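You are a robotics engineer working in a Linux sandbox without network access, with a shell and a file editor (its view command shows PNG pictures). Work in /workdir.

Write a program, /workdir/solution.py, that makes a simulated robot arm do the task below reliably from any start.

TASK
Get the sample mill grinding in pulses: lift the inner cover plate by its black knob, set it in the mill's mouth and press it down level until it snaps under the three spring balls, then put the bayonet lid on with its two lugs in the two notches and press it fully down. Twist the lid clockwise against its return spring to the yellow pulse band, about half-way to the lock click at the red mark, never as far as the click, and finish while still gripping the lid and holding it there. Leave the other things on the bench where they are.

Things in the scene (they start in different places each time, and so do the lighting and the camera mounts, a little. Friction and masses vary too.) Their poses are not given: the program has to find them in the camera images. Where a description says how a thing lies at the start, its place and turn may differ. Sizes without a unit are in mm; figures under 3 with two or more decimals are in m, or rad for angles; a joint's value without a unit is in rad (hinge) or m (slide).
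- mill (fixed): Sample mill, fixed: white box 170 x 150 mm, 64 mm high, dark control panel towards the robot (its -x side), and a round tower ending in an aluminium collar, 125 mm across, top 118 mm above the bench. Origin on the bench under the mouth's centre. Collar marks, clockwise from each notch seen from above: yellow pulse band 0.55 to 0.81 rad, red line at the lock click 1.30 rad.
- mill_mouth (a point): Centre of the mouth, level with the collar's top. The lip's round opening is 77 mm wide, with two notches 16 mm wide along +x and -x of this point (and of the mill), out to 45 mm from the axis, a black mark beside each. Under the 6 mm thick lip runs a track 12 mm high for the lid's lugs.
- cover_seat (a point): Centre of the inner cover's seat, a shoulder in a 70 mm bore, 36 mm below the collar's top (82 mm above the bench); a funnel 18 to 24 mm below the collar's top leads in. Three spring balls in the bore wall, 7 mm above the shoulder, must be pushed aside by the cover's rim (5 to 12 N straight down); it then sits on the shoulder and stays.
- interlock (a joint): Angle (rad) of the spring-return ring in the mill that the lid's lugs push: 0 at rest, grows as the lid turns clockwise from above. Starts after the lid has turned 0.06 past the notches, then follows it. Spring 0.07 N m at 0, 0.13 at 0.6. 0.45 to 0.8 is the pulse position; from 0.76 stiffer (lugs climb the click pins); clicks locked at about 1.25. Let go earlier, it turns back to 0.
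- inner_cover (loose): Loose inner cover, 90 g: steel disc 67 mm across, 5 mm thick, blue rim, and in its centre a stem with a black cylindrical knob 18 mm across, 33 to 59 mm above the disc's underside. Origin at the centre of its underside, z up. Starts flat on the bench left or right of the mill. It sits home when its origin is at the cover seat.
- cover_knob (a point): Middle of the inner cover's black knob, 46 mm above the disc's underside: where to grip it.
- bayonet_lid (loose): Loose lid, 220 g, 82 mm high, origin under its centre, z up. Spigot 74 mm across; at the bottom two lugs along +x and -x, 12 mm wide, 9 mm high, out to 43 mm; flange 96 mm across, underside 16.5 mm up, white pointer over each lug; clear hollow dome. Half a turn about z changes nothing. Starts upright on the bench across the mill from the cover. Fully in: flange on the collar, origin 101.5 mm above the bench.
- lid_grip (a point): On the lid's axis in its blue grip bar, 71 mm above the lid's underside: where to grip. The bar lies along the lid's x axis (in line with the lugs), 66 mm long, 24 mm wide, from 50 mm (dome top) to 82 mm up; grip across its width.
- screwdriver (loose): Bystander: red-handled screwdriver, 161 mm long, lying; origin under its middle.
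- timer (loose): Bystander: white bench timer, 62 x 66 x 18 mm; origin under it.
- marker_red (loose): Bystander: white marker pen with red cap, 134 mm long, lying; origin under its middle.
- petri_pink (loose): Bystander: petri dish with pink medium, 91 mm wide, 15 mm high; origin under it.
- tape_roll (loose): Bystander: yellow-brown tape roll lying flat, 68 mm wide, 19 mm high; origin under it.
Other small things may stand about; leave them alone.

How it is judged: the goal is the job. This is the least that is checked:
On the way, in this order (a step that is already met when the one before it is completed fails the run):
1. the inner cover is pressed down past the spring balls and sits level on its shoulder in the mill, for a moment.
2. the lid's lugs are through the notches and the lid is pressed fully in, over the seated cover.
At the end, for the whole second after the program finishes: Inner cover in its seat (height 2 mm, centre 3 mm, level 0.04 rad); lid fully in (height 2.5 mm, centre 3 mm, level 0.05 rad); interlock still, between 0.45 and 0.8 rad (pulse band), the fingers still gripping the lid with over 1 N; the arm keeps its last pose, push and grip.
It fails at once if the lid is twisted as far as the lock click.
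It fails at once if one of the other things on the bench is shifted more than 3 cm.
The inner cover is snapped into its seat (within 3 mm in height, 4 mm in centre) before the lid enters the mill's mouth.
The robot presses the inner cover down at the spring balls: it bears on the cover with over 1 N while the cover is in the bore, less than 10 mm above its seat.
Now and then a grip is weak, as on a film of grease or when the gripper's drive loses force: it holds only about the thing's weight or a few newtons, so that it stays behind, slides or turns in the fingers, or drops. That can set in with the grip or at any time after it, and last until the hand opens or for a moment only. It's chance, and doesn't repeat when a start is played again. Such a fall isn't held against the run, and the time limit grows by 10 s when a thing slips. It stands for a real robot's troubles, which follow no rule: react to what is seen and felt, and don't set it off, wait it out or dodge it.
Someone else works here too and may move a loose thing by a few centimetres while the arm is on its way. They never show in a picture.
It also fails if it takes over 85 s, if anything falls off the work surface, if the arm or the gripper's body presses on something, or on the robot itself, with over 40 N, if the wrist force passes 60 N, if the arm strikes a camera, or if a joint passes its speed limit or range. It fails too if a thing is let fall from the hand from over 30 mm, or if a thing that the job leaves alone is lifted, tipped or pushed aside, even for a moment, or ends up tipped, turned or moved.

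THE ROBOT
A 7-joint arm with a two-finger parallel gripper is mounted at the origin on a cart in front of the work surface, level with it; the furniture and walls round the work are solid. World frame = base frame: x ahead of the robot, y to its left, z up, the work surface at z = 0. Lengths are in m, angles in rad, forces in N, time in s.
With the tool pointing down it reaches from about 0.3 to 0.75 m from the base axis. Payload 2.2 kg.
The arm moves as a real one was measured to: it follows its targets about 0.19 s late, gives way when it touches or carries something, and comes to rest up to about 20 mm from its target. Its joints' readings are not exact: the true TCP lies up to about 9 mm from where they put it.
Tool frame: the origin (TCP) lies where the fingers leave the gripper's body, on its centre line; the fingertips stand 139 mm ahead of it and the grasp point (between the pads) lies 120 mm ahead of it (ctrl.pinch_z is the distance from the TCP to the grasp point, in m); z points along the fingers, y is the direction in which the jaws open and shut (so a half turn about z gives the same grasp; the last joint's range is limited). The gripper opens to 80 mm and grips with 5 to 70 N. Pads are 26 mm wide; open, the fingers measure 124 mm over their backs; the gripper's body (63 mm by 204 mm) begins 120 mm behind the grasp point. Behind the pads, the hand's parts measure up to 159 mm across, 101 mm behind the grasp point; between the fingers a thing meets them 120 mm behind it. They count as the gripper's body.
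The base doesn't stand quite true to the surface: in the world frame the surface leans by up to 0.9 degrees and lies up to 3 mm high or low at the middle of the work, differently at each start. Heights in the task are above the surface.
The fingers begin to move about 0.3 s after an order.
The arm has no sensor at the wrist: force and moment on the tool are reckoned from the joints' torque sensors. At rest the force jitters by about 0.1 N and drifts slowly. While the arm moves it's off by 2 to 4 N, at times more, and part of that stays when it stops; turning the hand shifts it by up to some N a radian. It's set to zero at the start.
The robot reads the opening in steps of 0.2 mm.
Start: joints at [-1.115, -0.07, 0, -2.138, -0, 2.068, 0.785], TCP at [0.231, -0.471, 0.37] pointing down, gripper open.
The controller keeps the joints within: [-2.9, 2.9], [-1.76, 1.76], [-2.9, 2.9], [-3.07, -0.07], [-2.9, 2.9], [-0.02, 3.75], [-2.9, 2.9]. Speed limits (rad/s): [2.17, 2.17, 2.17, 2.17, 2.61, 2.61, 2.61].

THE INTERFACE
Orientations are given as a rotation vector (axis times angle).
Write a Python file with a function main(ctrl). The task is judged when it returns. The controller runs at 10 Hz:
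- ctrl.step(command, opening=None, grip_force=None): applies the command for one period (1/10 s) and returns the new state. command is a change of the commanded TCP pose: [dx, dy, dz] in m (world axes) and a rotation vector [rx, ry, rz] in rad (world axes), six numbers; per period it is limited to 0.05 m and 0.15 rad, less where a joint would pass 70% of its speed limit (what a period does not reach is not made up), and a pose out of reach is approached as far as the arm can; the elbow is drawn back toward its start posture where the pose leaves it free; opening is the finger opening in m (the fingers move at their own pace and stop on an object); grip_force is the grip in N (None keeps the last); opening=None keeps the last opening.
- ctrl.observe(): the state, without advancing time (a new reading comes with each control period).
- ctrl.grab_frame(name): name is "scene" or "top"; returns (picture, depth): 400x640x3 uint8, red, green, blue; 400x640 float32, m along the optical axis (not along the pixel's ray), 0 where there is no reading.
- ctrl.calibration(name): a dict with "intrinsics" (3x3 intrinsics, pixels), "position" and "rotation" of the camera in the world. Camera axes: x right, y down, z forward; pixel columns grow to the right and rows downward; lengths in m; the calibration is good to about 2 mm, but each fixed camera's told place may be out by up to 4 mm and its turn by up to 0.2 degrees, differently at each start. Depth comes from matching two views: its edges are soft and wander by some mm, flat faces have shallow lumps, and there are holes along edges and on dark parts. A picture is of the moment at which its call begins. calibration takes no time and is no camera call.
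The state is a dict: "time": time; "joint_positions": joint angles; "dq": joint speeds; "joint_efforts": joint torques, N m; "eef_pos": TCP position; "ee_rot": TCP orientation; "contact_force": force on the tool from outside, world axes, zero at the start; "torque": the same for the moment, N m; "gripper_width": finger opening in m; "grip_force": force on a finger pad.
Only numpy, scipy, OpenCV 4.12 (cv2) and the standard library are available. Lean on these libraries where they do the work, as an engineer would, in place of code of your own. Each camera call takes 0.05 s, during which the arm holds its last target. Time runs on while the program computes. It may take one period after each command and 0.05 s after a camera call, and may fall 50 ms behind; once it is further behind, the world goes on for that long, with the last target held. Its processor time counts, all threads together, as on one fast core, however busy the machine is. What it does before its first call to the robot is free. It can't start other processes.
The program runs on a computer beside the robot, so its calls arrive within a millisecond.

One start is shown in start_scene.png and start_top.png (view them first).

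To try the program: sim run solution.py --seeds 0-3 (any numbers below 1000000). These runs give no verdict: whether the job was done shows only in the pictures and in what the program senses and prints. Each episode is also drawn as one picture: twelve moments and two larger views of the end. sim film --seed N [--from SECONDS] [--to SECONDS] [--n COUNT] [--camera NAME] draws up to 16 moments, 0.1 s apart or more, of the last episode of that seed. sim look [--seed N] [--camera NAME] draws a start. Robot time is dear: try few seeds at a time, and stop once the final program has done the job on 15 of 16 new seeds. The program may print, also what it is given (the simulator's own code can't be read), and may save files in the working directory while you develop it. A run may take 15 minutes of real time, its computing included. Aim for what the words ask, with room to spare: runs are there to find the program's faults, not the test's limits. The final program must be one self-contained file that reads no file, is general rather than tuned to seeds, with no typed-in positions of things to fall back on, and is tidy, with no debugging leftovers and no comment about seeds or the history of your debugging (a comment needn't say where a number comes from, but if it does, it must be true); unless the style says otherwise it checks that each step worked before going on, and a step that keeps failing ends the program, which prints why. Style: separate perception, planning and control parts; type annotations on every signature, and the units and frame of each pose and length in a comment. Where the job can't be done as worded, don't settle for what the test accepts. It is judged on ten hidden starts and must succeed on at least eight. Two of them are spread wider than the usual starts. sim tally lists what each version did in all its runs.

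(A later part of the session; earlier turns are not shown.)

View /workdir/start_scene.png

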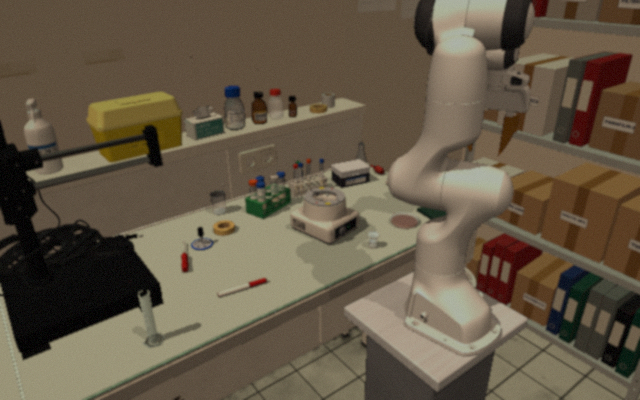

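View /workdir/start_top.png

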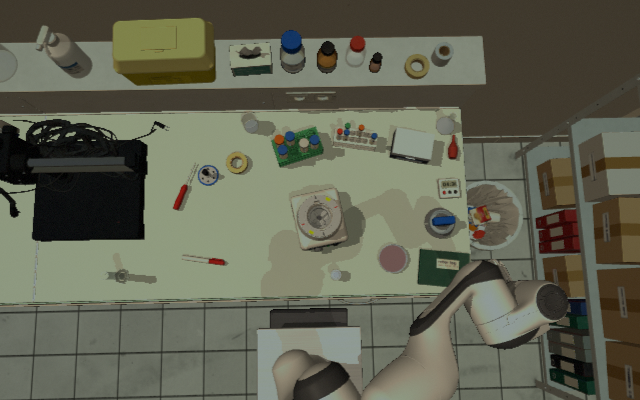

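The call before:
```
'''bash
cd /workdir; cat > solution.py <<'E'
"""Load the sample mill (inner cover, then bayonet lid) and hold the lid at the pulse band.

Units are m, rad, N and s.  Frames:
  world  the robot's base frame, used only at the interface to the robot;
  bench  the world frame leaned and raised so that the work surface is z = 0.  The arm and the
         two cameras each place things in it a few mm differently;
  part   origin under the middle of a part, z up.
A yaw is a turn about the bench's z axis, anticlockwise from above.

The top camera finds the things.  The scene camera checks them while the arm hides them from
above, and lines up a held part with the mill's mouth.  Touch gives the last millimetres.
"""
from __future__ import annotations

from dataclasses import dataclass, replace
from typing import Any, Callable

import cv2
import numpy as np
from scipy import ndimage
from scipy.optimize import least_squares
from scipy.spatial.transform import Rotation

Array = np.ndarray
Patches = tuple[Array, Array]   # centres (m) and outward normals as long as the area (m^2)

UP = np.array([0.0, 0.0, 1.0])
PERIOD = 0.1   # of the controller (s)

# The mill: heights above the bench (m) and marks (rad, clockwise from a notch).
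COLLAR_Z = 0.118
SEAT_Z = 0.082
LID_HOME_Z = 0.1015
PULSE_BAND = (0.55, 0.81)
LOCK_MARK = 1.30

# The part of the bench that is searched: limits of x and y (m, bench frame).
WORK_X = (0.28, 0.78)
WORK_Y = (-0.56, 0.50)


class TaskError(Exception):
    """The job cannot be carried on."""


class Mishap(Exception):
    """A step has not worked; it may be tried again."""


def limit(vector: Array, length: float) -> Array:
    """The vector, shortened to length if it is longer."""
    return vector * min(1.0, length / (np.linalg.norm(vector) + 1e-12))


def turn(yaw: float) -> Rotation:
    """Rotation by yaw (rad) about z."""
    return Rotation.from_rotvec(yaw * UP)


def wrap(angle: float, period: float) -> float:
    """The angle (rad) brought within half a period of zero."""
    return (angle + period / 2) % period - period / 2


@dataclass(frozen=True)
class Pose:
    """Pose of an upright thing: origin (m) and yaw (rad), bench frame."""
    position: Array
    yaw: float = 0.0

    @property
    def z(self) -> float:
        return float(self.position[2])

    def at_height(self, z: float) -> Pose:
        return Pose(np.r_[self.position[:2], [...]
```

```text
seed 1: ran (40.2 s)
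  peaks (forces smoothed over 0.04 s; joint_speed as a share of its limit): {'wrist_N': 19.0, 'joint_speed': 0.33}
  printed:
    0.0 find inner cover -> [577.9 -355.2 0.0]@0.000 s0.98 v1.00
    0.0 find lid -> [558.2 210.6 0.0]@-3.058 s0.99 v1.00
    0.0 mill [503.2 -28.8 0.0]@0.314 [8.4 -6.0 0.0]
    4.0 still_there inner cover [577.9 -355.2 0.0]@0.000 -> True s0.93 v1.00
    6.5 lower 0.0060 4.0000 -> True [578.5 -355.2 32.8]@0.316 h 0
    6.8 feel_height [577.9 -355.2 0.0]@0.000 -> None [579.7 -355.6 34.4]@0.313 [0.0 0.0 10.4] 0.0501
    6.8 lower 0.0644 5.0000 -> False [579.7 -355.6 34.4]@0.313 h 0
    8.8 grasp inner cover -> None 0.0146 50.0000 [578.4 -354.4 56.8]@0.315
    12.2 off_axis COVER_RIM 0.1503 -> [1.6 4.1 0.0] s0.91 v1.00
    15.2 lower 0.1658 5.0000 -> False [501.6 -33.2 164.5]@0.315 h 0.1078
    17.7 lower 0.1318 21.0000 -> True [503.7 -35.3 136.4]@0.314 h 0.0797
    19.4 off_axis COVER_KNOB 0.0860 -> [-3.7 1.5 0.0] s0.85 v1.00
    19.4 height_on_axis COVER_KNOB 0.0820 -> 0.0841 s0.85 v1.00
    19.4 seat_cover -> None [505.9 -36.8 209.5]@0.314 [0.9 -6.6 8.6] 0.0360
    21.9 still_there lid [558.2 210.6 0.0]@-3.058 -> True s0.94 v1.00
    23.2 lower 0.0926 5.0000 -> False [559.0 203.6 91.9]@0.085 h 0
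    24.9 grasp lid -> None 0.0219 49.9744 [559.5 204.6 84.6]@0.085
    28.1 off_axis LID_BAR 0.1490 -> [6.2 -1.7 0.0] s0.95 v1.00
    30.9 lower 0.1936 5.0000 -> True [501.8 -36.7 201.6]@0.315 h 0.1170
    31.2 off_axis LID_BAR 0.1180 -> [2.5 -3.8 0.0] s0.95 v1.00
    34.6 slide_into_notches -> None [505.2 -35.1 197.5]@0.316 [0.9 -6.6 8.6] 0.0219
    36.1 lower 0.1734 12.0000 -> True [506.8 -34.2 185.5]@0.315 h 0.1016
    36.5 off_axis LID_BAR 0.1055 -> [1.0 6.0 0.0] s0.94 v1.00
    36.5 height_on_axis LID_BAR 0.1015 -> 0.1041 s0.94 v1.00
    38.9 twist_lid -> None [507.2 -32.7 185.4]@-0.361 [0.9 -6.6 8.6] 0.0219
    The lid is held at the pulse band.
    data/r1916.pkl
seed 2: ran (52.0 s)
  peaks (forces smoothed over 0.04 s; joint_speed as a share of its limit): {'wrist_N': 19.33, 'joint_speed': 0.55}; upsets: ['inner_cover was moved 19 mm at 1.9 s']
  printed:
    0.0 find inner cover -> [456.4 -326.9 0.0]@0.000 s0.96 v1.00
    0.0 find lid -> [591.1 215.7 0.0]@1.822 s0.99 v1.00
    0.0 mill [519.2 -2.5 0.0]@-0.286 [-0.7 1.5 0.0]
    3.5 still_there inner cover [456.4 -326.9 0.0]@0.000 -> False s0.89 v0.72
    5.7 find inner cover -> [473.1 -335.9 0.0]@0.000 s0.96 v1.00
    8.1 still_there inner cover [473.1 -335.9 0.0]@0.000 -> None s0.93 v0.43
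    10.5 lower 0.0060 4.0000 -> True [473.3 -336.3 30.8]@-0.286 h 0
    10.8 feel_height [473.1 -335.9 0.0]@0.000 -> None [473.8 -336.7 31.7]@-0.286 [0.0 0.0 7.7] 0.0501
    10.8 lower 0.0617 5.0000 -> False [473.8 -336.7 31.7]@-0.286 h 0
    While seating the inner cover: the grip on the inner cover is weak.
    16.3 find inner cover -> [474.8 -334.6 0.0]@0.000 s0.96 v1.00
    18.9 still_there inner cover [474.8 -334.6 0.0]@0.000 -> True s0.92 v0.51
    20.4 lower 0.0617 5.0000 -> False [474.9 -334.2 61.1]@-0.287 h 0
    21.9 grasp inner cover -> None 0.0120 50.0000 [474.8 -334.6 53.8]@-0.287
    22.1 GRIPFORCE 11.0447 0.0153
    25.6 off_axis COVER_RIM 0.1503 -> [5.9 -5.1 0.0] s0.95 v1.00
    28.5 lower 0.1628 5.0000 -> False [514.0 -0.1 162.6]@-0.287 h 0.1088
    29.9 GRIPFORCE 50.0020 0.0120
    31.2 lower 0.1288 21.0000 -> True [515.8 -0.5 130.1]@-0.287 h 0.0763
    33.0 off_axis COVER_KNOB 0.0860 -> [-26.1 17.8 0.0] s0.82 v1.00
    33.0 height_on_axis COVER_KNOB 0.0820 -> 0.0708 s0.82 v1.00
    33.0 seat_cover -> None [516.4 -0.7 206.2]@-0.287 [-3.1 2.1 7.7] 0.0360
    35.6 still_there lid [591.1 215.7 0.0]@1.822 -> True s0.97 v1.00
    37.0 lower 0.0917 5.0000 -> False [588.1 217.3 90.3]@-1.320 h 0
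    38.6 grasp lid -> None 0.0211 49.9812 [588.7 216.8 83.8]@-1.320
    42.0 off_axis LID_BAR 0.1498 -> [-13.1 7.2 0.0] s0.89 v1.00
    44.8 lower 0.1928 5.0000 -> True [526.5 -3.4 201.3]@-0.285 h 0.1175
    45.1 off_axis LID_BAR 0.1180 -> [17.4 -0.7 0.0] s0.93 v1.00
    46.4 slide_into_notches -> None [518.0 -2.1 198.0]@-0.284 [-3.1 2.1 7.7] 0.0211
    48.0 lower 0.1732 12.0000 -> True [517.6 -2.2 184.4]@-0.285 h 0.1007
    48.2 off_axis LID_BAR 0.1055 -> [-24.0 10.7 0.0] s0.89 v1.00
    48.2 height_on_axis LID_BAR 0.1015 -> 0.0931 s0.89 v1.00
    50.7 twist_lid -> None [518.7 -1.9 184.5]@-0.961 [-3.1 2.1 7.7] 0.0211
    The lid is held at the pulse band.
    data/r2449.pkl
seed 3: ran (48.05 s)
  peaks (forces smoothed over 0.04 s; joint_speed as a share of its limit): {'wrist_N': 18.64, 'joint_speed': 0.53}; upsets: ['inner_cover was moved 25 mm at 1.6 s']
  printed:
    0.0 find inner cover -> [541.1 -427.8 0.0]@0.000 s0.97 v1.00
    0.0 find lid -> [514.0 133.0 0.0]@1.941 s0.99 v1.00
    0.0 mill [475.6 -91.3 0.0]@0.054 [6.6 1.5 0.0]
    3.9 still_there inner cover [541.1 -427.8 0.0]@0.000 -> None s0.00 v0.09
    6.3 find inner cover -> [528.4 -406.4 0.0]@0.000 s0.97 v1.00
    8.9 still_there inner cover [528.4 -406.4 0.0]@0.000 -> None s0.00 v0.16
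    11.4 lower 0.0060 4.0000 -> True [529.4 -406.3 26.2]@0.057 h 0
    11.7 feel_height [528.4 -406.4 0.0]@0.000 -> None [530.1 -406.8 27.2]@0.056 [0.0 0.0 3.2] 0.0501
    11.7 lower 0.0572 5.0000 -> False [530.1 -406.8 27.2]@0.056 h 0
    13.7 grasp inner cover -> None 0.0146 50.0000 [529.1 -405.9 49.6]@0.054
    17.0 off_axis COVER_RIM 0.1501 -> [2.5 -5.1 0.0] s0.89 v1.00
    20.1 lower 0.1586 5.0000 -> False [473.5 -87.6 157.2]@0.054 h 0.1077
    22.4 lower 0.1246 21.0000 -> True [474.0 -88.0 130.5]@0.054 h 0.0809
    24.1 off_axis COVER_KNOB 0.0860 -> None s0.57 v1.00
    24.1 height_on_axis COVER_KNOB 0.0820 -> None s0.57 v1.00
    24.1 seat_cover -> None [476.5 -88.8 202.4]@0.054 [-1.2 3.2 2.6] 0.0360
    27.1 still_there lid [514.0 133.0 0.0]@1.941 -> True s0.94 v1.00
    28.5 lower 0.0866 5.0000 -> False [512.6 136.5 86.0]@-1.201 h 0
    30.1 grasp lid -> None 0.0219 49.9522 [514.2 135.4 79.0]@-1.200
    33.5 off_axis LID_BAR 0.1502 -> [-11.1 -6.8 0.0] s0.89 v1.00
    36.2 lower 0.1880 5.0000 -> True [490.4 -87.1 196.0]@0.055 h 0.1171
    36.5 off_axis LID_BAR 0.1180 -> [3.0 -10.7 0.0] s0.88 v1.00
    42.4 slide_into_notches -> None [481.6 -88.6 193.5]@0.053 [-1.2 3.2 2.6] 0.0219
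    44.0 lower 0.1677 12.0000 -> True [480.6 -88.5 179.1]@0.055 h 0.1009
    44.3 off_axis LID_BAR 0.1055 -> [-3.8 -0.4 0.0] s0.89 v1.00
    44.3 height_on_axis LID_BAR 0.1015 -> 0.1042 s0.89 v1.00
    46.8 twist_lid -> None [480.4 -89.0 179.0]@-0.620 [-1.2 3.2 2.6] 0.0219
    The lid is held at the pulse band.
    data/r8273.pkl
seed 4: stopped at 85.00 s: out of time (85.0 s)
  peaks (forces smoothed over 0.04 s; joint_speed as a share of its limit): {'wrist_N': 19.26, 'joint_speed': 0.4}
  printed:
    0.0 find inner cover -> [507.8 -407.8 0.0]@0.000 s0.96 v1.00
    0.0 find lid -> [561.0 125.3 0.0]@2.686 s0.99 v1.00
    0.0 mill [497.3 -144.7 0.0]@-0.299 [6.9 -0.1 0.0]
    3.5 still_there inner cover [507.8 -407.8 0.0]@0.000 -> None s0.00 v0.13
    5.8 find inner cover -> [507.8 -407.7 0.0]@0.000 s0.95 v1.00
    10.7 lower 0.0060 4.0000 -> True [507.4 -408.7 28.3]@-0.298 h 0
    11.0 feel_height [507.8 -407.7 0.0]@0.000 -> None [508.8 -408.7 29.6]@-0.299 [0.0 0.0 5.6] 0.0501
    11.0 lower 0.0596 5.0000 -> False [508.8 -408.7 29.6]@-0.299 h 0
    13.1 grasp inner cover -> None 0.0125 49.2155 [507.0 -408.5 51.8]@-0.299
    16.3 off_axis COVER_RIM 0.1499 -> [6.0 -4.2 0.0] s0.78 v1.00
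    19.4 lower 0.1608 5.0000 -> False [492.5 -142.1 159.6]@-0.300 h 0.1078
    21.9 lower 0.1268 21.0000 -> True [492.6 -141.4 132.2]@-0.300 h 0.0804
    23.6 off_axis COVER_KNOB 0.0860 -> [-24.4 21.7 0.0] s0.82 v1.00
    23.6 height_on_axis COVER_KNOB 0.0820 -> 0.0709 s0.82 v1.00
    23.6 seat_cover -> None [494.2 -143.5 204.8]@-0.302 [-4.1 3.2 4.6] 0.0360
    26.0 still_there lid [561.0 125.3 0.0]@2.686 -> True s0.96 v1.00
    27.4 lower 0.0886 5.0000 -> False [556.9 127.8 88.1]@-0.455 h 0
    29.0 grasp lid -> None 0.0219 49.7415 [557.3 128.5 80.6]@-0.456
    32.2 off_axis LID_BAR 0.1497 -> [-11.3 -11.6 0.0] s0.86 v1.00
    35.0 lower 0.1896 5.0000 -> True [511.6 -145.4 197.8]@-0.299 h 0.1172
    35.2 off_axis LID_BAR 0.1180 -> [8.3 -17.3 0.0] s0.84 v1.00
    While putting the lid on: the lid's lugs do not find the notches.
    51.8 lower 0.0686 6.0000 -> True [558.0 127.7 80.5]@-0.455 h 0.0005
    55.9 find lid -> [559.2 119.9 0.0]@2.679 s0.99 v1.00
    58.6 still_there lid [559.2 119.9 0.0]@2.679 -> True s0.96 v1.00
    60.1 lower 0.0886 5.0000 -> False [554.8 123.4 84.9]@-0.464 h 0
    62.1 grasp lid -> None 0.0219 49.7659 [555.9 122.5 80.7]@-0.461
    65.2 off_axis LID_BAR 0.1501 -> [-11.7 -13.5 0.0] s0.86 v1.00
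    68.1 lower 0.1897 5.0000 -> True [511.9 -145.5 197.9]@-0.299 h 0.1172
    68.4 off_axis LID_BAR 0.1180 -> [7.8 -16.9 0.0] s0.84 v1.00
    While putting the lid on: the lid's lugs do not find the notches.
    84.8 lower 0.0687 6.0000 -> True [556.6 121.5 80.6]@-0.461 h 0.0004
    data/r7947.pkl
seed 1 drawn, picture: /workdir/pics/film_18_1.png
seed 2 drawn, picture: /workdir/pics/film_18_2.png
seed 3 drawn, picture: /workdir/pics/film_18_3.png
seed 4 drawn, picture: /workdir/pics/film_18_4.png
4 run
```

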